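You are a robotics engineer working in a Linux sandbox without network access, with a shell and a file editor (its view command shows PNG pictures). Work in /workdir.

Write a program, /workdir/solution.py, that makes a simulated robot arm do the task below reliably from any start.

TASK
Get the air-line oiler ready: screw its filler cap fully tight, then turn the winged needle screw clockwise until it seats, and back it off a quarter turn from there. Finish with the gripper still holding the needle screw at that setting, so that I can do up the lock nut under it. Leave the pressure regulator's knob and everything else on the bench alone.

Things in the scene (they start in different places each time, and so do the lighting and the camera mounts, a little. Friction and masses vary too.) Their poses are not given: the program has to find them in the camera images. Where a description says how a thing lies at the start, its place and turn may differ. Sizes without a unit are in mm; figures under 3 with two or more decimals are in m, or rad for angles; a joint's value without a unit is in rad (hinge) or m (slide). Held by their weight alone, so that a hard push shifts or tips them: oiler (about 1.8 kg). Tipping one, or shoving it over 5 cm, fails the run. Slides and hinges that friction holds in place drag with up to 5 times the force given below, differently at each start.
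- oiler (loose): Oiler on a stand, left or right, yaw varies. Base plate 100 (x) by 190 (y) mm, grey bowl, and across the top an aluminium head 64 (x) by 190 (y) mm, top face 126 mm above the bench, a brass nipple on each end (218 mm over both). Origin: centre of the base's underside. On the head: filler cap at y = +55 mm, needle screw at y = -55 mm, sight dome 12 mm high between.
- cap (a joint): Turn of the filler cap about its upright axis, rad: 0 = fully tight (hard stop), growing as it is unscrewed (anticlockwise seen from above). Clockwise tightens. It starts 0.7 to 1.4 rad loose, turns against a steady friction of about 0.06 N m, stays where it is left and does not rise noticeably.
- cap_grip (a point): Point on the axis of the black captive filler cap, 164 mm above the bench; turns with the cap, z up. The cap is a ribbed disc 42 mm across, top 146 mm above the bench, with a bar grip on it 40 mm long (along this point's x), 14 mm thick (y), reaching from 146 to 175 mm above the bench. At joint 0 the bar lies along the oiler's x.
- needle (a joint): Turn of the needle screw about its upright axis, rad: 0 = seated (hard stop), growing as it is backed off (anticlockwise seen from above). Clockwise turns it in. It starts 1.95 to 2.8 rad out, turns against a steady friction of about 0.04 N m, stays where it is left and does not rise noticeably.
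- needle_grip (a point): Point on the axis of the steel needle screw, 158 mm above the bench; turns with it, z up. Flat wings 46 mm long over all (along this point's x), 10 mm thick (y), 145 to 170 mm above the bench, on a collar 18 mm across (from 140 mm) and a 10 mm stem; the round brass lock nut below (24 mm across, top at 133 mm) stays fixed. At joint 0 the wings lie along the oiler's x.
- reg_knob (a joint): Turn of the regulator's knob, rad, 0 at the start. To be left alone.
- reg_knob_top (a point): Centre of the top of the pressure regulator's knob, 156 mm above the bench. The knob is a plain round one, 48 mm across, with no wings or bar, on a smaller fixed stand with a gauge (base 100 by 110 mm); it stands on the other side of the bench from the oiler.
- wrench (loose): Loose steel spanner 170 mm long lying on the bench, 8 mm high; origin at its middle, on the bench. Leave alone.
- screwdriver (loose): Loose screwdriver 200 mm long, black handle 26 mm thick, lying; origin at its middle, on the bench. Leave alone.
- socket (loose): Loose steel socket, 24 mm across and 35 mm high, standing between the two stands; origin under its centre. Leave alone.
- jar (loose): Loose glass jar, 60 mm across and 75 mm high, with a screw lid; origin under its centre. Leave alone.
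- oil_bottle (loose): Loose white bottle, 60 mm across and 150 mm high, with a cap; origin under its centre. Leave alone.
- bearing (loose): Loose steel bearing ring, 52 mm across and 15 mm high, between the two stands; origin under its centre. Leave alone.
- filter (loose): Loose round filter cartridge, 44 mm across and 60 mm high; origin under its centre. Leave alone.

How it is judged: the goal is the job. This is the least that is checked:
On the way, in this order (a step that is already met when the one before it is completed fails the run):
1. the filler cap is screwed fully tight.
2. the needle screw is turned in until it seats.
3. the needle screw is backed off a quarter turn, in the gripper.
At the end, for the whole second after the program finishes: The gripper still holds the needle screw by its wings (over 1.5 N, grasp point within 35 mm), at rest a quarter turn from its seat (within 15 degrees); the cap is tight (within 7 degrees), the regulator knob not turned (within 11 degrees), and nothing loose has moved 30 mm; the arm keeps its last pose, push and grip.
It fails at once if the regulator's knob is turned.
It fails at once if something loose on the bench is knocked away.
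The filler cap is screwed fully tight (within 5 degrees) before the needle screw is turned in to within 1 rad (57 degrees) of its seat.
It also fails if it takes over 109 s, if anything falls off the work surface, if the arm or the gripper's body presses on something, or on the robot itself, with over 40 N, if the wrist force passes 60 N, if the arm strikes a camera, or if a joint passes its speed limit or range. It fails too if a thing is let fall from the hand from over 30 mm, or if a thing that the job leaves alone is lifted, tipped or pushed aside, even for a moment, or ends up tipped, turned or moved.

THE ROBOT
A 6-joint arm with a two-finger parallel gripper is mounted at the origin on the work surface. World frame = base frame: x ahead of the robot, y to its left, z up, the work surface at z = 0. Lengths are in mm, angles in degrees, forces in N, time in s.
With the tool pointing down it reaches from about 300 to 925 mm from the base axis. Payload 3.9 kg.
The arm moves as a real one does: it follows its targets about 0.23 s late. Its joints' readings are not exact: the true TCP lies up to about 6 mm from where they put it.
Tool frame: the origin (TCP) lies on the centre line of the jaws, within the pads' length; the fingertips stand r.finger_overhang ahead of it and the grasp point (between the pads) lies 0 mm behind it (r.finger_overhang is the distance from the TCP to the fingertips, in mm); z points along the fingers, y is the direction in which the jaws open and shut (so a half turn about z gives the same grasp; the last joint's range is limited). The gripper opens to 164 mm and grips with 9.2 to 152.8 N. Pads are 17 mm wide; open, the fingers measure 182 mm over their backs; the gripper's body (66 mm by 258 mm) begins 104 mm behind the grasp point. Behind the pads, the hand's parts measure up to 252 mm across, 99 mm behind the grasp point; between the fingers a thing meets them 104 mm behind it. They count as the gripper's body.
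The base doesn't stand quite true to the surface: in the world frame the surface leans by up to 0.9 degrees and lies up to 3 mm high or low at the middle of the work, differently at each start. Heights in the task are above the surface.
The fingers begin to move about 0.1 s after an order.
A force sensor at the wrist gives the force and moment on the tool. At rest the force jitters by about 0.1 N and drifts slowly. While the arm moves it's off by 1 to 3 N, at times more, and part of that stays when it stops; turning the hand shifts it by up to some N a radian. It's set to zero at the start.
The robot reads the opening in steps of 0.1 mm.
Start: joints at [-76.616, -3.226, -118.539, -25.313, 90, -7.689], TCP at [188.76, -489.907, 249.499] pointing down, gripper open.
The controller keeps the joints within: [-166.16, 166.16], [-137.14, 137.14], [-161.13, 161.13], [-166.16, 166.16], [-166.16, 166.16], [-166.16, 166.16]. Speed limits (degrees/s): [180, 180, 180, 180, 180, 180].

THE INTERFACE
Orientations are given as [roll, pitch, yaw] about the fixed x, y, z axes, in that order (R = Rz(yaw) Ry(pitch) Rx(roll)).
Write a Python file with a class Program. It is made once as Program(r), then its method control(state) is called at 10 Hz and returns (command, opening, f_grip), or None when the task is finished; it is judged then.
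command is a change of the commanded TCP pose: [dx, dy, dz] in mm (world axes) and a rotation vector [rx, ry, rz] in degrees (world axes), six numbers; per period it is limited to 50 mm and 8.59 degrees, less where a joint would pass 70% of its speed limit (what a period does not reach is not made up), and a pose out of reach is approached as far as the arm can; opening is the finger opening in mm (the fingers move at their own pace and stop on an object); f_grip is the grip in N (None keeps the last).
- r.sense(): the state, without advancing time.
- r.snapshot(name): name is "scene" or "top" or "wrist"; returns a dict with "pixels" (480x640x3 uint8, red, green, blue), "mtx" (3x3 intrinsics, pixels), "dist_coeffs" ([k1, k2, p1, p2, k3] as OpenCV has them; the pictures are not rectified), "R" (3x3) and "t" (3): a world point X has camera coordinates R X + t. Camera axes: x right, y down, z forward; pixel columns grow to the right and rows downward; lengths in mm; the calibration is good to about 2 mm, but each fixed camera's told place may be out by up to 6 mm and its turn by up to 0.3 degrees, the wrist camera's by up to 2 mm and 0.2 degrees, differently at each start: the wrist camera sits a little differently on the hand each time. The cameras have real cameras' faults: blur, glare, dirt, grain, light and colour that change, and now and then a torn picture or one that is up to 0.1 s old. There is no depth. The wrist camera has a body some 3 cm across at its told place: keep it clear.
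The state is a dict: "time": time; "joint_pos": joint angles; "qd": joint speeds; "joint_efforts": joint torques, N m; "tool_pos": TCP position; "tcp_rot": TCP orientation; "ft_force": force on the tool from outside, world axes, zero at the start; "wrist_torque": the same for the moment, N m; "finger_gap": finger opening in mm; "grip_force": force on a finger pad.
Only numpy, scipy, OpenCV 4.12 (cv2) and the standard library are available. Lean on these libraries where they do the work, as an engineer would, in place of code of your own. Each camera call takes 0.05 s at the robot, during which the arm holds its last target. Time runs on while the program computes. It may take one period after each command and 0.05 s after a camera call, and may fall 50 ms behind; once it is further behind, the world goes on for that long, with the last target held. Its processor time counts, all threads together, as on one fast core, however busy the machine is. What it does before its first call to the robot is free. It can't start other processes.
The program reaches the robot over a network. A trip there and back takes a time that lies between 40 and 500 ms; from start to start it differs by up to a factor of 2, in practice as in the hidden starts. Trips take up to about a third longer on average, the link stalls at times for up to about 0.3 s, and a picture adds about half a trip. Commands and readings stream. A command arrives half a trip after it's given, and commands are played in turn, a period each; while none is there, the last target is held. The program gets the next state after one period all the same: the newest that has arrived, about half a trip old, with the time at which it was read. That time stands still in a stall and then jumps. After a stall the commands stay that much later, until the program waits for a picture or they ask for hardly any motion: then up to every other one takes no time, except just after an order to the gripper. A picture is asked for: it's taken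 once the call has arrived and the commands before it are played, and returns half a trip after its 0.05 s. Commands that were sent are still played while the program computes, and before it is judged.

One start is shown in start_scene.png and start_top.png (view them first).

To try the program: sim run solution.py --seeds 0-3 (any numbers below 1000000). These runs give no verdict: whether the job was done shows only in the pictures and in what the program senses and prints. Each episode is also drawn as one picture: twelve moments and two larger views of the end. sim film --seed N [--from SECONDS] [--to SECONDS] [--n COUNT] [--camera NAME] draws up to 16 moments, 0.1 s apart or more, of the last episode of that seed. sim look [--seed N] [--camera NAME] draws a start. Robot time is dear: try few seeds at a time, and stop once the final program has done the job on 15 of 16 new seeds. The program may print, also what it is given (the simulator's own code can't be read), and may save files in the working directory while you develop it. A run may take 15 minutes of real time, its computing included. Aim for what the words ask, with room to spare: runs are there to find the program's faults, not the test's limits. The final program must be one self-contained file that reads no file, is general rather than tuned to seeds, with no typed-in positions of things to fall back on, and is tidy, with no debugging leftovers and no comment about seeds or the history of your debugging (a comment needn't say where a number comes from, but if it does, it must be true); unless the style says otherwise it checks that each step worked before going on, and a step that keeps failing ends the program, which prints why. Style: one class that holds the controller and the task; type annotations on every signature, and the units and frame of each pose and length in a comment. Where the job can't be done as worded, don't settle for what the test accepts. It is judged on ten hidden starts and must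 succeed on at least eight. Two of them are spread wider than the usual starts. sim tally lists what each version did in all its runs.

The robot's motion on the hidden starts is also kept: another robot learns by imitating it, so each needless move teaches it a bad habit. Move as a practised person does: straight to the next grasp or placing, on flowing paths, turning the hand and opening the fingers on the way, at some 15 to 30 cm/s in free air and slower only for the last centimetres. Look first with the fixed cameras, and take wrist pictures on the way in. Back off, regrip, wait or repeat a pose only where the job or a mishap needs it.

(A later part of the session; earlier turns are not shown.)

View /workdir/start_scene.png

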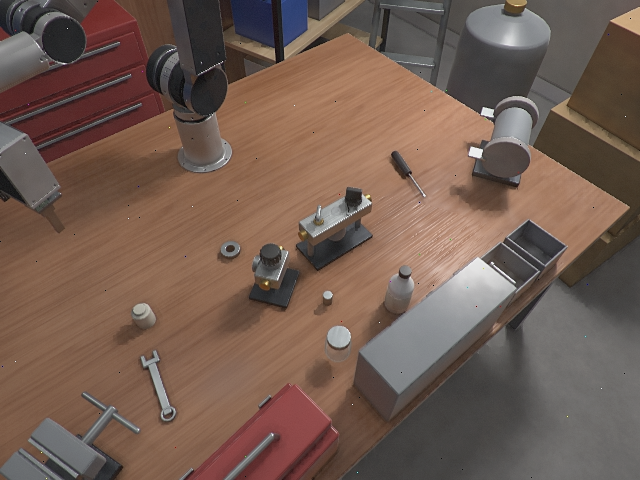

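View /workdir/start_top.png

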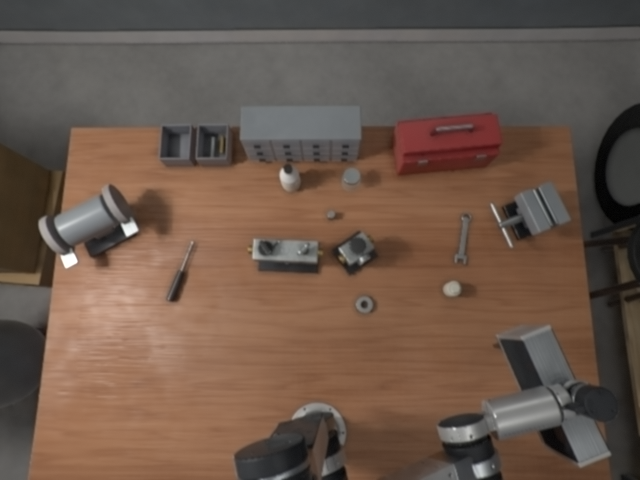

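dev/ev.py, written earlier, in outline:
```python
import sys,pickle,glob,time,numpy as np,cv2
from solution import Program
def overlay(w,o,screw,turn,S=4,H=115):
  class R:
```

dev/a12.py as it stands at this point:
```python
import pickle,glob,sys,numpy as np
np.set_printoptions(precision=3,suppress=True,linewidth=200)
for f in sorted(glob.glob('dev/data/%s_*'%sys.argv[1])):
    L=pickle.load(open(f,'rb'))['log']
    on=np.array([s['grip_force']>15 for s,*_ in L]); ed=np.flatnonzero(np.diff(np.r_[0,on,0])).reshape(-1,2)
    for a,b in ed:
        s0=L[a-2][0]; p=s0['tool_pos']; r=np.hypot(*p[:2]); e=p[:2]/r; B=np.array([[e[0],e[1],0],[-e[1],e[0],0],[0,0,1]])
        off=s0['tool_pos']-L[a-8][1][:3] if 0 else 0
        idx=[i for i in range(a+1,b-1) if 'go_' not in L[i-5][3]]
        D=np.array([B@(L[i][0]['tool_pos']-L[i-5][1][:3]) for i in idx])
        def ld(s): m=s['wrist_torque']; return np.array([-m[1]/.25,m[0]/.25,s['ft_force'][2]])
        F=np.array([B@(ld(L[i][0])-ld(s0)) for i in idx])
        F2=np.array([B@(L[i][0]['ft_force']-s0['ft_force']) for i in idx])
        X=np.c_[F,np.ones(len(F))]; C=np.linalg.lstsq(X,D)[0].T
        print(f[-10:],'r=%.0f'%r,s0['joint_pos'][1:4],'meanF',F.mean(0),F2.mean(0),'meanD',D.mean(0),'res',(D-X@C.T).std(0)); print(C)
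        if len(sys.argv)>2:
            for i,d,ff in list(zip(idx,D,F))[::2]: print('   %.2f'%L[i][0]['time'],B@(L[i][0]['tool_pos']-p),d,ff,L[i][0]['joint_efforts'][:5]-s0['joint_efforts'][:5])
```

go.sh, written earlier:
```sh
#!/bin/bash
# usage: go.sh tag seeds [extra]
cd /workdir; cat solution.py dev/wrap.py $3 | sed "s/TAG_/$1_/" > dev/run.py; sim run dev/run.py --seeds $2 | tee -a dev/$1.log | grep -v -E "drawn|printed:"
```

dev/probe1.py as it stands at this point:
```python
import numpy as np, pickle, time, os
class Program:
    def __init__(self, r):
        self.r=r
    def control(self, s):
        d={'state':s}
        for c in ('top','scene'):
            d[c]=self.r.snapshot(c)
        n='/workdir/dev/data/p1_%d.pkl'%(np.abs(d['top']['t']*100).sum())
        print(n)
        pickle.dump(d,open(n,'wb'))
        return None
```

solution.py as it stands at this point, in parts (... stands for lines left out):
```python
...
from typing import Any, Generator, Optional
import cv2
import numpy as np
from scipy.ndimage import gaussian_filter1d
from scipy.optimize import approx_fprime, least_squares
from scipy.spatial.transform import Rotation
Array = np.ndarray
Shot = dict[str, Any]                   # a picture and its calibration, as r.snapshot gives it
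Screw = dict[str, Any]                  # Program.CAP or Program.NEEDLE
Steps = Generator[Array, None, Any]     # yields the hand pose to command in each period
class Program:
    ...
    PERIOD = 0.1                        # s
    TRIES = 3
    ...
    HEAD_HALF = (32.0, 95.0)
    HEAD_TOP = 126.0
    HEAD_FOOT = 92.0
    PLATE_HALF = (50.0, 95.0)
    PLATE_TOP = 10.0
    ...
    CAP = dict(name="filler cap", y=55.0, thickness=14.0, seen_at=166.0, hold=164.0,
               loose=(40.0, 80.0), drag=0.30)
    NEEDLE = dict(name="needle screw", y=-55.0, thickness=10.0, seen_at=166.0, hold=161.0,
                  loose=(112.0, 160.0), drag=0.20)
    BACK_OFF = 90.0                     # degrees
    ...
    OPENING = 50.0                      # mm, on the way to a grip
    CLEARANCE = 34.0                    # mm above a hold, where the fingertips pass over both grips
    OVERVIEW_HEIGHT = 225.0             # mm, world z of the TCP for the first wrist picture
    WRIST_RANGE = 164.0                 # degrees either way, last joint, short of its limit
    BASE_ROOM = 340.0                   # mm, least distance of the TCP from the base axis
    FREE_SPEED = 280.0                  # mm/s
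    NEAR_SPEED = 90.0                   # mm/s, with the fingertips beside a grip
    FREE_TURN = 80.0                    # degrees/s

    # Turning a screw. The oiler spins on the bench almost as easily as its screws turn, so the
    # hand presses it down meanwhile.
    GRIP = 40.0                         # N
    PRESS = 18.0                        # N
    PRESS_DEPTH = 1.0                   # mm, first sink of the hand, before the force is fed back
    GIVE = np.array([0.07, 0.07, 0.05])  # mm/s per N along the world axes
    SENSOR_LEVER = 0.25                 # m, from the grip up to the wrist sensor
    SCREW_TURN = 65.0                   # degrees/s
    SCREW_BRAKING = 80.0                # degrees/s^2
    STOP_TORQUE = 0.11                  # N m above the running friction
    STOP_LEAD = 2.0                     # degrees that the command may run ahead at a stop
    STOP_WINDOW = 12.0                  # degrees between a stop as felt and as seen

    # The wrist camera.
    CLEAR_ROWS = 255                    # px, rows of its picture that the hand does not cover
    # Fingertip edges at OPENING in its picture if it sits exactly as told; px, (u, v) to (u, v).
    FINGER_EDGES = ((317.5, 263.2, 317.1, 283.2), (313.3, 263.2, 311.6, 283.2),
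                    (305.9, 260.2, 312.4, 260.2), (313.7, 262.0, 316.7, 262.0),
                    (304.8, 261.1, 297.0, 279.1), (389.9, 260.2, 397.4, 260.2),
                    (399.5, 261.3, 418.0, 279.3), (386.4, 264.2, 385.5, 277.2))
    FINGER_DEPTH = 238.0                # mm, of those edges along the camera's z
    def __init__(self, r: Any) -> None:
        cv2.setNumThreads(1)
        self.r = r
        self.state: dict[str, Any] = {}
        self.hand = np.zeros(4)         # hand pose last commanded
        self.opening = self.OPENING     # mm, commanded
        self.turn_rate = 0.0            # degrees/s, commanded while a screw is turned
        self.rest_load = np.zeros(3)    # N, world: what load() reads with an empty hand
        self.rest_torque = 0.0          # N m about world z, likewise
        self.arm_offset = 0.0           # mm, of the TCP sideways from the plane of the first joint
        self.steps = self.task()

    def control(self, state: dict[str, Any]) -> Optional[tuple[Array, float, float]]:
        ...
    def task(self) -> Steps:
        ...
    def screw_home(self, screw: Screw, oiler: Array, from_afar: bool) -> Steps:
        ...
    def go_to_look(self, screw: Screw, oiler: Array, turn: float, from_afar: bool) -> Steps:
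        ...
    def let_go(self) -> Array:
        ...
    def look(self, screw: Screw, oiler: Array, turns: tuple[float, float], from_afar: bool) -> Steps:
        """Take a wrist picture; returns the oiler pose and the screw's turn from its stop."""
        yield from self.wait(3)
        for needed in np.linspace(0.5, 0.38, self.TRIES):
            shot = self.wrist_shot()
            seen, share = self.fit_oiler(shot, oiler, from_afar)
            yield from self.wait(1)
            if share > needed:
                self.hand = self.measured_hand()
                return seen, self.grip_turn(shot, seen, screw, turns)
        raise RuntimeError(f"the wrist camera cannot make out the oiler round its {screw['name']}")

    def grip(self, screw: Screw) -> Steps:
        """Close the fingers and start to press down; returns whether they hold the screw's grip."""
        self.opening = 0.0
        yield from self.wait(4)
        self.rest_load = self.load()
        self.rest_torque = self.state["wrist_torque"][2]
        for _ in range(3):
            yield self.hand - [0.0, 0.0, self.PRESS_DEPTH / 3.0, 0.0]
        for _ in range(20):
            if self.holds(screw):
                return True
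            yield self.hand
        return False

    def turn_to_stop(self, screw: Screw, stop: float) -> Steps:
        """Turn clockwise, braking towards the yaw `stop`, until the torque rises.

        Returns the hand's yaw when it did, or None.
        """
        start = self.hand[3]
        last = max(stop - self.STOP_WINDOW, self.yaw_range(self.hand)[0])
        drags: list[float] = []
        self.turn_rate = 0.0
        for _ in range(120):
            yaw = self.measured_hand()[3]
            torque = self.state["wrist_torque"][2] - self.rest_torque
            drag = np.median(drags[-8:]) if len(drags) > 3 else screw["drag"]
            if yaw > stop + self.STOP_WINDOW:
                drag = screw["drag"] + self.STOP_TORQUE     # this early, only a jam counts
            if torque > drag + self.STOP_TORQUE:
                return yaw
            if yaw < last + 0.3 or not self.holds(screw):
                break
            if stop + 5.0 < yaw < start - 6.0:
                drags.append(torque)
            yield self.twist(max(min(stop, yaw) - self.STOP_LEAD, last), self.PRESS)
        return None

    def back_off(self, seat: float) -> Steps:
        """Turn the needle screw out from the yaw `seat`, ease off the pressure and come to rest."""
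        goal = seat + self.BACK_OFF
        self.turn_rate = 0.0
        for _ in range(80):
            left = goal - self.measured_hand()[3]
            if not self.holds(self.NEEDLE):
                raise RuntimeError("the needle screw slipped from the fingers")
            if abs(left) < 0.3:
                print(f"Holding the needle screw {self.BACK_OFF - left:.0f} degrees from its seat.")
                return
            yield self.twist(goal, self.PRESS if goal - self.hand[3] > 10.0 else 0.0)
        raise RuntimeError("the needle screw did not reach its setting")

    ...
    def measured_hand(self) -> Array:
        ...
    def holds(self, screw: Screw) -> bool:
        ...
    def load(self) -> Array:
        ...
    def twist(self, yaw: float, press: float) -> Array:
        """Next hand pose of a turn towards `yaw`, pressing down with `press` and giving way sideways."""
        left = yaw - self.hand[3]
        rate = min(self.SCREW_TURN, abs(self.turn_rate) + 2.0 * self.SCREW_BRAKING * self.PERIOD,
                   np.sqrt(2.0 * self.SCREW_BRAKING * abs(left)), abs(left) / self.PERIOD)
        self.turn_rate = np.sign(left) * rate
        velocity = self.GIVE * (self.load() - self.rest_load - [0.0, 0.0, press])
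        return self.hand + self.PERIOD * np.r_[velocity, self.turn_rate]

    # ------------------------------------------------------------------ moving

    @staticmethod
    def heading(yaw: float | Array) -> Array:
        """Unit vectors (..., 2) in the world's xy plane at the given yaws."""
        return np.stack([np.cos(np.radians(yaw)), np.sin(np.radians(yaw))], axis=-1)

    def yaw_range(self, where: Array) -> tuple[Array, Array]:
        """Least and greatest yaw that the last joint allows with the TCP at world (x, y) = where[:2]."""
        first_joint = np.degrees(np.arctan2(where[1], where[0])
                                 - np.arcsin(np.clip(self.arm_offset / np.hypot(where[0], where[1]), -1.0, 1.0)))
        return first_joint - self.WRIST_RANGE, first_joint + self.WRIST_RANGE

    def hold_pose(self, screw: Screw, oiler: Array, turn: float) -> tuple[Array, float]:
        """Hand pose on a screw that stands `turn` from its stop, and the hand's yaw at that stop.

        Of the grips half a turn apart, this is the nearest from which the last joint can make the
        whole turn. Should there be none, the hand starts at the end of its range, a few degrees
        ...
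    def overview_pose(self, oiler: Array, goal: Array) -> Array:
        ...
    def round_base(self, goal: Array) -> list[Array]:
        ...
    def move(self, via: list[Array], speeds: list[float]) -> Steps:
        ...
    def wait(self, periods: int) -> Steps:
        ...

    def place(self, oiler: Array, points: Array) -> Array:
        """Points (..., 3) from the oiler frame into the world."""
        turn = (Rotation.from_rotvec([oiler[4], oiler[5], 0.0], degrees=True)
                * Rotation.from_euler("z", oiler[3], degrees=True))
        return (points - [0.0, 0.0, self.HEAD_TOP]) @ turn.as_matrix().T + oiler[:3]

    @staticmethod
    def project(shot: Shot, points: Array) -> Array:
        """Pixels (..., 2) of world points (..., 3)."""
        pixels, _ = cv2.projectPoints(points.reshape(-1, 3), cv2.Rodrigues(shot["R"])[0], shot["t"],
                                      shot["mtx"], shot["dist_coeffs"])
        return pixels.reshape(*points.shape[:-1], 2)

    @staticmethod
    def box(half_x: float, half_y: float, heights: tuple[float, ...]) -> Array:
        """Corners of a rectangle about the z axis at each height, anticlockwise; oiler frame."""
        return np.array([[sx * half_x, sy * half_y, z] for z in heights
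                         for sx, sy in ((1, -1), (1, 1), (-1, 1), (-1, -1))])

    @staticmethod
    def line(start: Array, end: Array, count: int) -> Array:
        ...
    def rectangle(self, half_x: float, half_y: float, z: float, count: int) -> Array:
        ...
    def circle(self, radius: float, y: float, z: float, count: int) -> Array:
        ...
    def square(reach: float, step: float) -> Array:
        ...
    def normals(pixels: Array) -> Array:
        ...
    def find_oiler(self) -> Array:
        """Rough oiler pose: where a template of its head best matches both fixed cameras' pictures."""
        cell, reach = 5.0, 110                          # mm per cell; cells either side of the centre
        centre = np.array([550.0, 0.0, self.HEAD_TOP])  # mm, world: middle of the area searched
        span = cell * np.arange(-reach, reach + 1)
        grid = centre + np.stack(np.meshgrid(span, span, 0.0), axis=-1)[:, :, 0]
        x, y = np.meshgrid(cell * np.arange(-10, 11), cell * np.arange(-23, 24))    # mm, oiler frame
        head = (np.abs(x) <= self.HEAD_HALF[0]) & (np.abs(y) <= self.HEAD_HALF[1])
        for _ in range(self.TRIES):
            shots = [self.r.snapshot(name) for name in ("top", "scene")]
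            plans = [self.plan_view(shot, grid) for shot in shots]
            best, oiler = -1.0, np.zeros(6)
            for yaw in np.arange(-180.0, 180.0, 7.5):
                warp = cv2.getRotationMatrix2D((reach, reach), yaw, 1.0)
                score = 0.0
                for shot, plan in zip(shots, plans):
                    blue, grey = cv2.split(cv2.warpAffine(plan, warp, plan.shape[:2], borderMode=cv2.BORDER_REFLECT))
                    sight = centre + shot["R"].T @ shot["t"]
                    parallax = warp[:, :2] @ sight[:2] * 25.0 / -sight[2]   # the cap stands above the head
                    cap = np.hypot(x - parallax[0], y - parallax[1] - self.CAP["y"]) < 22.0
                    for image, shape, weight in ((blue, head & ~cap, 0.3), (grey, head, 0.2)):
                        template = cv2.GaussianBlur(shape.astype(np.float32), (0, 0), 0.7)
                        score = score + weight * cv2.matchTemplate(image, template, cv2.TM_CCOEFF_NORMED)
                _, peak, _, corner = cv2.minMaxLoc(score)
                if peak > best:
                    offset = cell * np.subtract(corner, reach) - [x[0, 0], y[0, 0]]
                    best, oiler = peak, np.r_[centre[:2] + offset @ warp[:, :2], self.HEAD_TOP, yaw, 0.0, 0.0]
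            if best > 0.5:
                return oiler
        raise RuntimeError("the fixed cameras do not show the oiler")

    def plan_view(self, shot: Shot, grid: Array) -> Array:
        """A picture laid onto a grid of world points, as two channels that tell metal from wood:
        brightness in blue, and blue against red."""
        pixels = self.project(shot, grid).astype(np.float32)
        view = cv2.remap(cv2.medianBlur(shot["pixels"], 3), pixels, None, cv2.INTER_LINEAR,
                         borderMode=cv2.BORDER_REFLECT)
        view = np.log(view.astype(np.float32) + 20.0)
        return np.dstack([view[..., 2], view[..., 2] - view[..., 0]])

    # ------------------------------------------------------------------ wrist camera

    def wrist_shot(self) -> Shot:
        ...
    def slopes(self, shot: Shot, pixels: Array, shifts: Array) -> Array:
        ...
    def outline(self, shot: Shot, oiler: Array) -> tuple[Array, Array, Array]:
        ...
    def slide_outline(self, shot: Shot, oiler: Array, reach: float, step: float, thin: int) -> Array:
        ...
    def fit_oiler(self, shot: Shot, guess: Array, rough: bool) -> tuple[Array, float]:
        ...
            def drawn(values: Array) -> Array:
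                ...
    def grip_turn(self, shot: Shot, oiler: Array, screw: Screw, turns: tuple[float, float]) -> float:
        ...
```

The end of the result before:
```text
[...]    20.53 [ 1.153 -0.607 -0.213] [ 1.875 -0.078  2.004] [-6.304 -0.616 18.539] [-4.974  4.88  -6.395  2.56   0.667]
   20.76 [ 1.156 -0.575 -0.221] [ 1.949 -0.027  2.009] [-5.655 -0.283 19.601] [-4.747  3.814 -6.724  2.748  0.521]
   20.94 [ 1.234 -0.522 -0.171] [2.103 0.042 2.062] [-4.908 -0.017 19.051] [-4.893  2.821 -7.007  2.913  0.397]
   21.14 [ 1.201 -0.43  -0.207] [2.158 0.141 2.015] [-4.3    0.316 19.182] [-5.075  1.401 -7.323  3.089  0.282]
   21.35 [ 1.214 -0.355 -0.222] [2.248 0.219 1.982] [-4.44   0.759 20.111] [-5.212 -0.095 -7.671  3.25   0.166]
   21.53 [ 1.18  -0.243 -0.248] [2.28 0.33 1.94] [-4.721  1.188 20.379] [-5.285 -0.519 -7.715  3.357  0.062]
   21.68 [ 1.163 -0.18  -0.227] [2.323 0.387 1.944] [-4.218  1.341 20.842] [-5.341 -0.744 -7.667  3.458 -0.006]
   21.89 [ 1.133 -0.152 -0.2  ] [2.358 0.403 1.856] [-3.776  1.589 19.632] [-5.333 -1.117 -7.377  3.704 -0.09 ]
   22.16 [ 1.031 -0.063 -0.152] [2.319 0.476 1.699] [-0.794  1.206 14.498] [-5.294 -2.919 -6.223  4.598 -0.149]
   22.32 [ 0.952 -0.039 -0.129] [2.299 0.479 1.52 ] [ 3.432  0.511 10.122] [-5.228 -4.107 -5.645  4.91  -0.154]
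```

```bash
cd /workdir; python3 - <<'E'
s=open('solution.py').read()
def rep(a,b):
    global s
    assert s.count(a)==1,a
    s=s.replace(a,b)
rep("""    PRESS = 18.0                        # N
    PRESS_DEPTH = 1.0                   # mm, first sink of the hand, before the force is fed back
    GIVE = np.array([0.07, 0.07, 0.05])  # mm/s per N along the world axes
""","""    PRESS = 18.0                        # N
    PRESS_STEP = 6.0                    # N per period
    # The arm's give at the TCP, mm per N; axes: out from the base, round it, up.
    COMPLIANCE = np.array([[0.17, 0.0, 0.14], [0.0, 0.15, 0.0], [0.14, 0.0, 0.17]])
    FEED_FORWARD = 0.7                  # share of a change in the press that is commanded outright
    FORCE_GAIN = 0.5                    # 1/s, low because of the link's delay
""")
rep("""        self.rest_load =  np""" if 0 else "        self.rest_load = np.zeros(3) ","        self.press = 0.0                # N, commanded downwards on a screw\n        self.rest_load = np.zeros(3) ")
rep("""        for _ in range(3):
            yield self.hand - [0.0, 0.0, self.PRESS_DEPTH / 3.0, 0.0]
        for _ in range(20):
            if self.holds(screw):
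                return True
            yield self.hand
        return False
""","""        self.press = self.turn_rate = 0.0
        while self.press < self.PRESS:
            yield self.twist(self.hand[3], self.PRESS)
        for _ in range(20):
            if self.holds(screw):
                return True
            yield self.hand
        return False
""")
rep("""        drags: list[float] = []
        self.turn_rate = 0.0
""","""        drags: list[float] = []         # N m
""")
rep("""        velocity = self.GIVE * (self.load() - self.rest_load - [0.0, 0.0, press])
        return self.hand + self.PERIOD * np.r_[velocity, self.turn_rate]
""","""        more = np.clip(press - self.press, -self.PRESS_STEP, self.PRESS_STEP)
        self.press += more
        excess = self.load() - self.rest_load - [0.0, 0.0, self.press]
        relief = self.FORCE_GAIN * self.PERIOD * excess - [0.0, 0.0, self.FEED_FORWARD * more]
        axes = Rotation.from_euler("z", np.arctan2(self.hand[1], self.hand[0])).as_matrix()
        return self.hand + np.r_[axes @ self.COMPLIANCE @ axes.T @ relief, self.PERIOD * self.turn_rate]
""")
rep("self.PRESS if goal - self.hand[3] > 10.0 else 0.0","self.PRESS if self.hand[3] != goal else 0.0" if 0 else "self.PRESS if goal - self.hand[3] > 1.0 else 0.0")
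rep("""            yield from self.wait(1)
            if share > needed:
                self.hand = self.measured_hand()
                return seen, self.grip_turn(shot, seen, screw, turns)
        raise RuntimeError(f"the wrist camera cannot make out the oiler round its {screw['name']}")
""","""            if share > needed:
                break
        else:
            raise RuntimeError(f"the wrist camera cannot make out the oiler round its {screw['name']}")
        turn = self.grip_turn(shot, seen, screw, turns)
        self.state = self.r.sense()
        if np.abs(self.state["qd"]).max() < 0.6:
            self.hand = self.measured_hand()    # at rest, the reading shows where the commands have led
        return seen, turn
""")
rep("""        span = cell * np.arange(-reach, reach + 1)
        grid = centre + np.stack(np.meshgrid(span, span, 0.0), axis=-1)[:, :, 0]
""","")
rep("self.plan_view(shot, grid) for","self.plan_view(shot, centre, cell, reach) for")
rep('''    def plan_view(self, shot: Shot, grid: Array) -> Array:
        """A picture laid onto a grid of world points, as two channels that tell metal from wood:
        brightness in blue, and blue against red."""
        pixels = self.project(shot, grid).astype(np.float32)
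        view = cv2.remap(cv2.medianBlur(shot["pixels"], 3), pixels, None, cv2.INTER_LINEAR,
                         borderMode=cv2.BORDER_REFLECT)
''','''    @staticmethod
    def plan_view(shot: Shot, centre: Array, cell: float, reach: int) -> Array:
        """A picture laid onto the level square of cells round a world point (columns along x, rows
        along y), as two channels that tell metal from wood: blue, and blue against red."""
        corner = centre - [cell * reach, cell * reach, 0.0]
        to_camera = np.c_[cell * shot["R"][:, :2], shot["R"] @ corner + shot["t"]]
        maps = cv2.initUndistortRectifyMap(shot["mtx"], shot["dist_coeffs"], np.linalg.inv(to_camera), np.eye(3),
                                           (2 * reach + 1, 2 * reach + 1), cv2.CV_32FC1)
        view = cv2.remap(cv2.medianBlur(shot["pixels"], 3), *maps, cv2.INTER_LINEAR, borderMode=cv2.BORDER_REFLECT)
''')
open('solution.py','w').write(s)
E
cat > dev/audit.py <<'E'
def _task(self):
    yield from Base.task(self)
    yield from self.wait(10); s=self.state; print('END t=%.1f'%s['time'],s['finger_gap'],s['grip_force'],np.round(s['ft_force'],1),np.round(s['wrist_torque'],2))
    o1=self.d['fits'][0][1][0]; o=self.d['fits'][-1][1][0]
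    self.opening=50.; yield from self.wait(3)
    h=self.hand+[0,0,60,0]; c=self.place(o,np.array([0,0,126.]))
    v=np.r_[c[:2]-55*self.heading(h[3]),235,h[3]]
    if abs(self.heading(h[3])@self.heading(o[3]+90))>.5: v[:2]=c[:2]-95*self.heading(h[3])
    yield from self.move([h,v],[150,250]); yield from self.wait(4)
    w=self.wrist_shot(); e,q=Base.fit_oiler(self,w,o,False)
    print('AUDIT shift',np.round(e[:4]-o1[:4],1),'q %.2f'%q,'cap',Base.grip_turn(self,w,e,self.CAP,(-12,20)),'needle',Base.grip_turn(self,w,e,self.NEEDLE,(68,110)))
Program.task=_task
E
python3 - <<'E'
import sys; sys.path.insert(0,'/workdir/dev'); sys.path.insert(0,'/workdir')
from ev import *
class R:
    def snapshot(s,n): return d[n]
P.r=R()
for f in sorted(glob.glob('/workdir/dev/data/p1_*'))[:4]:
    d=pickle.load(open(f,'rb')); t=time.process_time(); print(P.find_oiler(),time.process_time()-t)
E
dev/go.sh d 0-1 dev/audit.py; dev/go.sh d 4-5 dev/audit.py; python3 dev/a12.py d v | grep -v '^ *\[' | cut -c1-100 | awk '/pkl/{print;n=0;next}{if(n++%2==0)print}'
```

```text
[ 506.58 -283.09  126.      7.5     0.      0.  ] 0.28424107100000007
[455.95 282.5  126.   -22.5    0.     0.  ] 0.27943566899999994
[ 551.39 -114.23  126.    -22.5     0.      0.  ] 0.3045079780000002
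[ 504.04 -265.17  126.    -45.      0.      0.  ] 0.2330534580000001
seed 0: ran (26.16 s, 0.76 s of it while the program computed)
  peaks (forces smoothed over 0.04 s; joint_speed as a share of its limit): {'wrist_N': 32.06, 'joint_speed': 0.49}
    fit [463.68 253.55 128.1   -7.89   0.02  -0.01] [0.57]
    turn 77.0
    The filler cap is on its stop after 78 degrees, -1.1 from where the picture put it.
    fit [462.99 258.28 129.17  -4.22   0.08   0.03] [0.56]
    turn 153.5
    The needle screw is on its stop after 155 degrees, -1.0 from where the picture put it.
    Holding the needle screw 90 degrees from its seat.
    END t=22.1 9.719999999999999 57.08109660074115 [ -1.1   0.1 -11.3] [0.6  0.04 0.03]
    AUDIT shift [-0.7  4.9  2.3  3.8] q 0.70 cap -0.5 needle 87.0
    /workdir/dev/data/d_189646.pkl
seed 1: ran (25.84 s, 0.85 s of it while the program computed)
  peaks (forces smoothed over 0.04 s; joint_speed as a share of its limit): {'wrist_N': 25.3, 'joint_speed': 0.46}
    fit [ 605.06 -265.61  133.08   41.3     0.03    0.27] [0.74]
    turn 41.0
    The filler cap is on its stop after 43 degrees, -1.6 from where the picture put it.
    fit [ 603.65 -266.96  132.84   39.69    0.05    0.28] [0.81]
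    turn 147.5
    The needle screw is on its stop after 149 degrees, -1.1 from where the picture put it.
    Holding the needle screw 90 degrees from its seat.
    END t=21.3 9.719999999999999 39.93313372135162 [4.4 2.  4.5] [ 0.51 -1.09 -0.09]
    AUDIT shift [-1.7 -0.  -0.6 -1.3] q 0.81 cap -0.5 needle 88.5
    /workdir/dev/data/d_191486.pkl
2 run
seed 4: ran (26.15 s, 1.09 s of it while the program computed)
  peaks (forces smoothed over 0.04 s; joint_speed as a share of its limit): {'wrist_N': 27.81, 'joint_speed': 0.48}
    fit [653.3   85.79 127.7  -19.88   0.23  -0.1 ] [0.76]
    turn 62.0
    The filler cap is on its stop after 63 degrees, -1.4 from where the picture put it.
    fit [653.75  86.13 128.41 -20.78   0.2   -0.05] [0.74]
    turn 155.0
    The needle screw is on its stop after 156 degrees, -1.4 from where the picture put it.
    Holding the needle screw 90 degrees from its seat.
    END t=22.1 9.84 40.00322163105011 [ 5.1 -0.6  2. ] [-0.3  -1.14 -0.15]
    AUDIT shift [-0.8  0.   1.2 -0.9] q 0.74 cap -0.5 needle 87.0
    /workdir/dev/data/d_196365.pkl
seed 5: ran (37.17 s, 0.74 s of it while the program computed)
  peaks (forces smoothed over 0.04 s; joint_speed as a share of its limit): {'wrist_N': 31.14, 'joint_speed': 0.49}
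    fit [ 510.76 -260.85  124.89  -42.12    0.29   -0.29] [0.78]
    turn 78.5
    The filler cap: no stop was felt where the picture put it.
    fit [ 504.15 -252.89  124.94  -52.03    0.28   -0.36] [0.77]
    turn -0.5
    The filler cap is on its stop after 2 degrees, -2.4 from where the picture put it.
    fit [ 503.38 -251.37  124.61  -55.2     0.33   -0.37] [0.73]
    turn 143.0
    The needle screw is on its stop after 144 degrees, -1.4 from where the picture put it.
    Holding the needle screw 90 degrees from its seat.
    END t=33.1 9.719999999999999 40.0158816576004 [ 1.7 -2.8 -5.8] [-0.36 -0.6  -0.14]
    AUDIT shift [ -7.7  10.   -0.2 -13.3] q 0.74 cap -0.5 needle 88.5
    /workdir/dev/data/d_191634.pkl
2 run
189646.pkl r=563 [   8.892 -121.562  -40.469] meanF [-6.128  3.544 23.487] [-5.063  2.503 23.487] me
   8.11 [ 0.032 -0.078 -0.174] [ 0.157 -0.055  0.174] [-0.903  0.747  3.709] [ 0.001  1.095 -1.496  
   8.50 [ 0.245 -0.14  -0.372] [ 2.505 -0.121  2.57 ] [-9.049  2.032 25.563] [-0.985  3.941 -8.11   
   8.91 [ 0.186  0.014 -0.37 ] [ 2.74  -0.007  2.853] [-9.575  3.123 28.232] [-0.974  5.321 -9.124  
   9.31 [ 0.137  0.409 -0.373] [2.766 0.317 2.816] [-8.622  4.663 26.924] [-0.594  5.02  -9.155  3.6
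   9.71 [ 0.214  0.665 -0.32 ] [2.874 0.466 2.781] [-4.81   5.57  23.982] [ 0.049  3.869 -9.097  3.9
   10.11 [ 0.239  0.778 -0.351] [2.913 0.428 2.666] [-1.524  5.363 22.283] [ 0.945  2.89  -8.839  4.
189646.pkl r=502 [   1.339 -130.599  -41.946] meanF [-2.082 -0.157 16.687] [-2.322 -0.505 16.687] me
   15.51 [ 0.073 -0.549 -0.147] [ 0.088 -0.657  0.227] [-0.051 -2.727  2.484] [-0.315  1.448 -1.696 
   15.92 [ 0.347 -0.544 -0.319] [ 2.492 -0.628  2.641] [-11.209  -1.894  27.903] [-2.277  4.134 -8.4
   16.32 [ 0.384 -0.47  -0.306] [ 2.82  -0.471  2.948] [-9.635 -1.637 29.305] [-3.104  4.851 -9.814 
   16.68 [ 0.446 -0.371 -0.301] [ 2.93  -0.32   2.863] [-4.215 -2.169 24.976] [-3.422  3.375 -9.925 
   17.12 [ 0.506 -0.41  -0.262] [ 2.978 -0.304  2.782] [ 2.117 -2.831 19.841] [-3.845  2.013 -9.254 
   17.49 [ 0.512 -0.422 -0.258] [ 2.9   -0.241  2.671] [ 1.847 -2.808 18.233] [-3.91   1.787 -8.23  
   17.92 [ 0.51  -0.537 -0.259] [ 2.798 -0.271  2.578] [ 1.749 -2.784 19.195] [-3.701  1.959 -7.076 
   18.30 [ 0.514 -0.68  -0.259] [ 2.702 -0.326  2.489] [ 2.373 -3.473 19.155] [-3.1    2.211 -5.998 
   18.71 [ 0.424 -0.478 -0.309] [ 2.514 -0.029  2.349] [-2.602 -1.045 23.986] [-3.388  3.103 -4.879 
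   19.11 [ 0.375 -0.237 -0.293] [2.357 0.31  2.257] [-4.598  0.723 25.46 ] [-3.885  3.714 -4.113  6.
   19.52 [ 0.373 -0.125 -0.314] [2.285 0.42  2.097] [-3.471  1.076 24.32 ] [-3.822  3.046 -3.851  6.
   19.92 [ 0.361  0.054 -0.324] [2.224 0.575 1.969] [-3.98   1.952 24.286] [-3.616  2.278 -3.661  6.
   20.30 [ 0.328  0.213 -0.286] [2.144 0.695 1.905] [-5.147  2.767 24.568] [-3.305  2.773 -3.23   5.
   20.72 [ 0.21   0.313 -0.282] [2.    0.727 1.82 ] [-7.019  3.363 24.8  ] [-2.811  3.127 -2.774  5.
   21.12 [ 0.079  0.343 -0.171] [0.572 0.668 0.28 ] [1.083 2.258 8.643] [-0.876  0.802  1.604  4.05 
   21.45 [-0.296  0.304 -0.097] [-0.831  0.532 -0.979] [ 3.654  2.127 -3.248] [-0.236 -1.752  6.455 
   21.92 [-0.298 -0.111  0.046] [-0.904  0.101 -0.918] [  1.542   2.364 -10.849] [-0.579 -5.785 11.4
   22.15 [ 0.001 -0.134  0.326] [-0.605  0.078 -0.639] [  0.926   2.329 -11.486] [-0.647 -7.952 11.8
191486.pkl r=612 [  14.198 -113.556  -37.771] meanF [-1.699  1.447 17.774] [-0.862  1.15  17.774] me
   7.05 [ 0.026  0.021 -0.237] [0.776 0.104 0.9  ] [-1.65   0.254  3.68 ] [ 0.019  0.557 -0.043  0.4
   7.44 [ 0.141  0.011 -0.359] [2.39  0.098 2.604] [-10.323   0.949  23.499] [-1.19   3.613 -6.913  
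   7.88 [ 0.236  0.032 -0.394] [2.847 0.102 2.933] [-4.555  2.073 22.356] [-1.469  3.999 -9.333  3.7
   8.26 [ 0.393  0.013 -0.327] [3.119 0.043 3.022] [ 3.92   1.319 15.667] [-0.994  2.981 -9.947  4.6
   8.65 [ 0.42  -0.065 -0.318] [ 3.126 -0.088  2.989] [ 1.534  1.828 17.065] [-0.643  2.556 -9.522  
   9.07 [ 0.404  0.061 -0.331] [3.023 0.008 2.938] [ 0.921  2.168 18.108] [-0.381  3.006 -8.994  5.0
191486.pkl r=710 [ 25.856 -96.812 -32.682] meanF [-0.46  -1.203 15.712] [ 0.024 -1.898 15.712] meanD
   14.38 [ 0.037 -0.176 -0.18 ] [ 1.467 -0.212  1.758] [-0.981 -0.995  3.822] [-0.421 -0.396 -1.686 
   14.79 [ 0.069 -0.128 -0.302] [ 2.329 -0.154  2.644] [-4.492 -0.653 18.24 ] [-1.237  2.574 -7.509 
   15.19 [ 0.027 -0.194 -0.314] [ 2.587 -0.2    2.94 ] [-3.225 -1.156 18.582] [-1.521  3.47  -8.64  
   15.53 [ 0.014 -0.17  -0.278] [ 2.688 -0.153  3.06 ] [-2.29  -1.895 19.307] [-1.67   3.555 -9.059 
   15.97 [-0.023 -0.231 -0.294] [ 2.709 -0.168  3.076] [-1.792 -2.314 19.532] [-1.881  3.584 -9.269 
   16.39 [-0.052 -0.237 -0.302] [ 2.718 -0.108  3.088] [-1.85  -2.553 19.392] [-2.198  3.672 -9.325 
   16.71 [-0.119 -0.229 -0.355] [ 2.674 -0.031  3.039] [-2.094 -2.566 19.516] [-2.457  3.756 -9.33  
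   17.19 [-0.131 -0.25  -0.308] [2.682 0.023 3.084] [-2.391 -2.21  18.809] [-2.892  3.821 -9.321  3.
   17.58 [-0.14  -0.214 -0.305] [2.696 0.132 3.085] [-2.236 -2.046 19.557] [-3.262  3.768 -9.339  3.
   17.95 [-0.126 -0.25  -0.301] [2.751 0.16  3.107] [-1.061 -1.676 18.883] [-3.57   3.48  -9.408  3.
   18.36 [-0.137 -0.221 -0.273] [2.757 0.246 3.134] [-2.045 -2.099 19.774] [-3.852  3.731 -9.34   3.
   18.77 [-0.156 -0.249 -0.315] [2.74  0.268 3.08 ] [-0.875 -2.387 19.272] [-4.122  3.477 -9.428  4.
   19.18 [-0.117 -0.233 -0.256] [2.786 0.348 3.126] [ 0.183 -2.571 17.835] [-4.411  3.322 -9.418  4.
   19.56 [-0.089 -0.239 -0.237] [2.801 0.419 3.122] [ 1.308 -2.276 16.819] [-4.722  3.263 -9.266  4.
   19.97 [-0.111 -0.231 -0.264] [2.135 0.502 2.322] [ 2.064 -1.121 17.092] [-4.933  3.376 -8.817  4.
   20.39 [-0.277 -0.212 -0.154] [0.298 0.576 0.425] [ 4.916 -0.981  4.203] [-4.327  3.516  1.985  4.
   20.79 [-0.211 -0.267 -0.183] [-0.038  0.545 -0.069] [4.11  0.945 4.857] [-6.266  3.678  2.355  3.
   21.18 [-0.196 -0.334 -0.18 ] [-0.023  0.479 -0.066] [3.203 3.131 4.58 ] [-7.716  3.51   2.948  3.
   21.58 [-0.171 -0.402 -0.144] [ 0.002  0.411 -0.03 ] [2.873 4.638 4.576] [-8.704  3.425  3.173  3.
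191634.pkl r=590 [  12.403 -117.575  -39.997] meanF [-0.033 -1.309 18.62 ] [ 1.064 -1.419 18.62 ] me
   7.59 [ 0.062  0.015 -0.314] [1.538 0.01  1.917] [-1.051  0.287  3.648] [-0.708  1.452 -1.695  0.3
   8.04 [ 0.266  0.022 -0.53 ] [2.555 0.016 2.687] [-8.317  1.681 24.203] [-1.982  4.082 -8.196  3.1
   8.43 [ 0.405 -0.052 -0.502] [ 2.96  -0.087  2.973] [-4.64  -0.433 22.568] [-2.13   3.856 -9.609  
   8.82 [ 0.436 -0.192 -0.497] [ 3.042 -0.255  2.952] [-0.352 -2.131 20.47 ] [ -2.001   2.971 -10.16
   9.23 [ 0.452 -0.445 -0.486] [ 3.026 -0.469  2.886] [ 2.088 -3.527 18.027] [-2.083  2.404 -9.989  
   9.53 [ 0.45  -0.579 -0.475] [ 2.937 -0.52   2.804] [ 1.556 -4.086 17.603] [-2.323  2.284 -9.362  
   9.97 [ 0.42  -0.672 -0.479] [ 2.823 -0.499  2.722] [ 0.799 -4.209 18.428] [-2.871  2.473 -8.194  
   10.43 [ 0.401 -0.594 -0.52 ] [ 2.739 -0.294  2.617] [ 0.661 -1.521 18.511] [-3.539  2.667 -7.076 
   10.82 [ 0.435 -0.481 -0.478] [ 2.715 -0.069  2.6  ] [ 0.78  -1.012 18.717] [-4.152  2.755 -6.43  
   11.20 [ 0.462 -0.49  -0.476] [ 2.682 -0.038  2.54 ] [ 0.98  -0.903 18.999] [-4.376  2.839 -5.791 
   11.64 [ 0.44  -0.432 -0.481] [2.589 0.05  2.459] [ 0.969 -0.88  20.197] [-4.534  2.937 -4.893  6.
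   12.00 [ 0.424 -0.446 -0.473] [2.482 0.065 2.371] [ 0.942 -0.853 20.079] [-4.599  2.994 -4.542  6.
   12.43 [ 0.405 -0.425 -0.454] [2.345 0.116 2.261] [ 0.951 -0.951 19.135] [-4.711  3.105 -4.086  6.
   12.83 [ 0.378 -0.453 -0.456] [2.216 0.118 2.147] [ 0.812 -0.91  18.511] [-4.803  3.185 -3.637  6.
   13.23 [ 0.35  -0.449 -0.481] [2.114 0.152 2.046] [ 0.78  -0.93  17.591] [-4.918  3.269 -3.275  6.
   13.64 [ 0.345 -0.43  -0.454] [2.059 0.201 2.022] [ 0.734 -1.046 17.133] [-5.042  3.368 -3.006  5.
   14.03 [ 0.312 -0.446 -0.477] [1.995 0.217 1.972] [ 0.766 -0.772 17.03 ] [-4.78   3.462 -2.854  5.
   14.44 [ 0.309 -0.494 -0.492] [1.972 0.2   1.945] [ 0.8   -0.622 16.688] [-4.832  3.56  -2.746  5.
191634.pkl r=590 [  12.339 -117.696  -40.042] meanF [-1.069 -1.43  16.58 ] [-0.925 -2.128 16.58 ] me
   19.27 [ 0.034 -0.204 -0.2  ] [ 0.641 -0.254  0.929] [-1.229 -1.358  1.939] [-0.141  1.241 -0.618 
   19.58 [ 0.214 -0.178 -0.353] [ 2.332 -0.218  2.606] [-9.053 -0.821 21.69 ] [-1.347  2.317 -6.201 
   20.07 [ 0.52  -0.095 -0.325] [ 3.025 -0.095  3.038] [ 1.515 -1.597 17.403] [-2.016  3.575 -9.423 
   20.47 [ 0.593 -0.118 -0.329] [ 3.172 -0.079  3.083] [ 2.152 -1.566 18.77 ] [ -2.346   2.895 -10.3
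191634.pkl r=538 [   6.614 -125.836  -42.456] meanF [-2.207  0.49  15.805] [-1.434 -0.136 15.805] me
   26.07 [-0.01   0.    -0.179] [ 1.31  -0.101  1.681] [-1.713  0.03   4.153] [-0.316  1.403 -1.243 
   26.46 [ 0.201 -0.041 -0.36 ] [ 2.352 -0.141  2.507] [-11.481   0.446  26.453] [-1.624  3.903 -7.1
   26.88 [ 0.222 -0.046 -0.359] [ 2.696 -0.153  2.826] [-11.801   0.78   29.64 ] [-1.933  5.36  -8.4
   27.26 [ 0.226 -0.033 -0.353] [ 2.81  -0.153  2.806] [-9.311  1.18  27.642] [-1.991  4.779 -9.089 
   27.68 [ 0.227 -0.005 -0.341] [ 2.85  -0.151  2.721] [-5.48   1.131 25.259] [-1.924  3.329 -9.298 
   28.06 [ 0.258 -0.029 -0.286] [ 2.901 -0.213  2.69 ] [-2.464 -0.019 22.594] [-1.755  2.243 -9.117 
   28.37 [ 0.28  -0.074 -0.258] [ 2.898 -0.278  2.631] [-0.967 -1.144 20.016] [-1.598  1.607 -8.827 
   28.86 [ 0.249 -0.159 -0.271] [ 2.82  -0.341  2.537] [ 1.339 -1.918 17.478] [-1.541  0.947 -8.085 
   29.27 [ 0.229 -0.216 -0.305] [ 2.748 -0.348  2.45 ] [ 1.694 -2.157 16.853] [-1.765  0.803 -7.442 
   29.64 [ 0.213 -0.222 -0.302] [ 2.697 -0.29   2.432] [-2.63  -0.623 19.441] [-2.166  0.985 -6.909 
   30.07 [ 0.152 -0.113 -0.319] [ 2.645 -0.137  2.413] [-1.918  1.261 19.004] [-2.483  1.432 -6.789 
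   30.48 [ 0.157 -0.011 -0.35 ] [ 2.686 -0.036  2.388] [-0.985  1.423 18.43 ] [-2.597  1.131 -6.996 
   30.88 [ 0.186  0.093 -0.32 ] [2.728 0.034 2.412] [-1.435  1.904 18.987] [-2.423  0.846 -7.205  5.
   31.28 [ 0.153  0.198 -0.343] [2.695 0.096 2.376] [-3.739  2.559 19.632] [-2.162  1.131 -7.159  5.
   31.68 [ 0.097  0.225 -0.369] [2.03  0.061 1.582] [-4.529  2.872 19.664] [-1.799  1.27  -6.726  5.
   32.08 [-0.142  0.262 -0.194] [ 0.229  0.018 -0.193] [4.668 0.844 4.082] [ 0.184 -1.16   1.922  3.
   32.48 [-0.466  0.306 -0.203] [-0.541 -0.006 -0.758] [ 4.132 -0.016  0.757] [ 0.497 -5.636  3.944 
   32.88 [-0.502  0.33  -0.137] [-0.577  0.018 -0.692] [ 3.027 -0.004 -3.847] [  0.501 -10.401   6.7
   33.26 [-0.572  0.326 -0.109] [-0.647  0.014 -0.664] [ 1.987  0.408 -8.502] [  0.503 -13.537   9.4
196365.pkl r=686 [  23.201 -101.307  -34.52 ] meanF [-5.348  1.194 20.573] [-4.232  0.84  20.573] me
   8.06 [ 0.057 -0.153 -0.368] [ 0.203 -0.067  0.293] [-1.049 -1.705  2.917] [-0.474  0.868 -1.315  
   8.41 [ 0.085 -0.14  -0.55 ] [ 2.367 -0.046  2.702] [-8.222 -0.738 21.31 ] [-1.493  3.956 -7.302  
   8.83 [-0.067  0.063 -0.581] [2.573 0.189 3.027] [-7.979  1.268 24.095] [-1.92   6.002 -8.882  3.1
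   9.25 [-0.082  0.476 -0.537] [2.695 0.594 3.133] [-7.083  3.018 24.024] [-1.968  6.058 -9.199  3.3
   9.62 [-0.062  0.764 -0.538] [2.792 0.822 3.121] [-4.622  3.519 23.117] [-2.334  5.256 -9.492  3.6
   10.06 [ 0.052  0.536 -0.465] [2.944 0.489 3.159] [ 2.188 -0.726 15.848] [-1.958  4.492 -9.69   4.
196365.pkl r=635 [  17.66  -110.331  -38.   ] meanF [-4.187 -0.013 18.888] [-3.026 -0.275 18.888] me
   15.36 [ 0.009  0.016 -0.125] [ 0.016 -0.13   0.102] [-2.694 -0.445  4.835] [-0.212  0.651 -1.228 
   15.72 [ 0.029  0.02  -0.312] [ 2.183 -0.121  2.517] [-10.229  -0.069  23.482] [-1.211  4.046 -6.8
   16.15 [-0.017 -0.048 -0.27 ] [ 2.493 -0.184  2.897] [-9.786 -0.311 26.004] [-1.53   5.61  -8.395 
   16.54 [-0.171 -0.066 -0.312] [ 2.506 -0.198  2.924] [-9.996 -0.388 26.406] [-1.644  5.968 -8.594 
   16.95 [-0.29  -0.059 -0.328] [ 2.503 -0.18   2.918] [-10.307   0.157  27.06 ] [-1.788  6.133 -8.6
   17.35 [-0.411 -0.017 -0.323] [ 2.495 -0.13   2.925] [-10.132   2.052  27.237] [-1.898  6.154 -8.6
   17.73 [-0.502  0.078 -0.328] [ 2.507 -0.057  2.909] [-9.697  2.348 26.31 ] [-1.836  5.983 -8.674 
   18.12 [-0.519  0.21  -0.314] [2.591 0.011 2.912] [-8.51   2.629 25.92 ] [-1.573  5.544 -8.813  3.
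   18.56 [-0.533  0.239 -0.278] [ 2.667 -0.035  2.932] [-6.425  2.457 23.866] [-1.212  4.832 -9.018 
   18.93 [-0.523  0.281 -0.292] [ 2.757 -0.072  2.911] [-4.757  1.273 22.853] [-0.873  3.907 -9.238 
   19.36 [-0.588  0.253 -0.3  ] [ 2.738 -0.152  2.887] [-4.927  0.899 22.978] [-0.792  4.069 -9.143 
   19.75 [-0.617  0.157 -0.287] [ 2.746 -0.28   2.883] [-3.828 -0.399 21.039] [-0.643  3.69  -9.3   
   20.12 [-0.601  0.106 -0.268] [ 2.802 -0.337  2.89 ] [-2.031 -1.062 19.659] [-0.64   3.163 -9.588 
   20.56 [-0.553  0.013 -0.241] [ 2.884 -0.409  2.915] [ 1.277 -1.759 17.156] [-0.762  2.729 -9.57  
   20.88 [-0.545 -0.023 -0.226] [ 2.259 -0.406  2.152] [ 2.893 -2.043 16.181] [-0.705  2.78  -5.958 
   21.36 [-0.938  0.032 -0.137] [ 0.197 -0.295  0.24 ] [ 4.823 -1.589  3.336] [0.081 2.622 2.409 3.9
   21.76 [-0.893  0.02  -0.111] [-0.007 -0.278 -0.008] [ 4.85  -1.59   2.062] [0.169 1.746 3.132 3.6
   22.13 [-0.964  0.023 -0.113] [-0.078 -0.274 -0.009] [ 4.384 -1.669  1.969] [0.357 2.191 3.482 3.4
```

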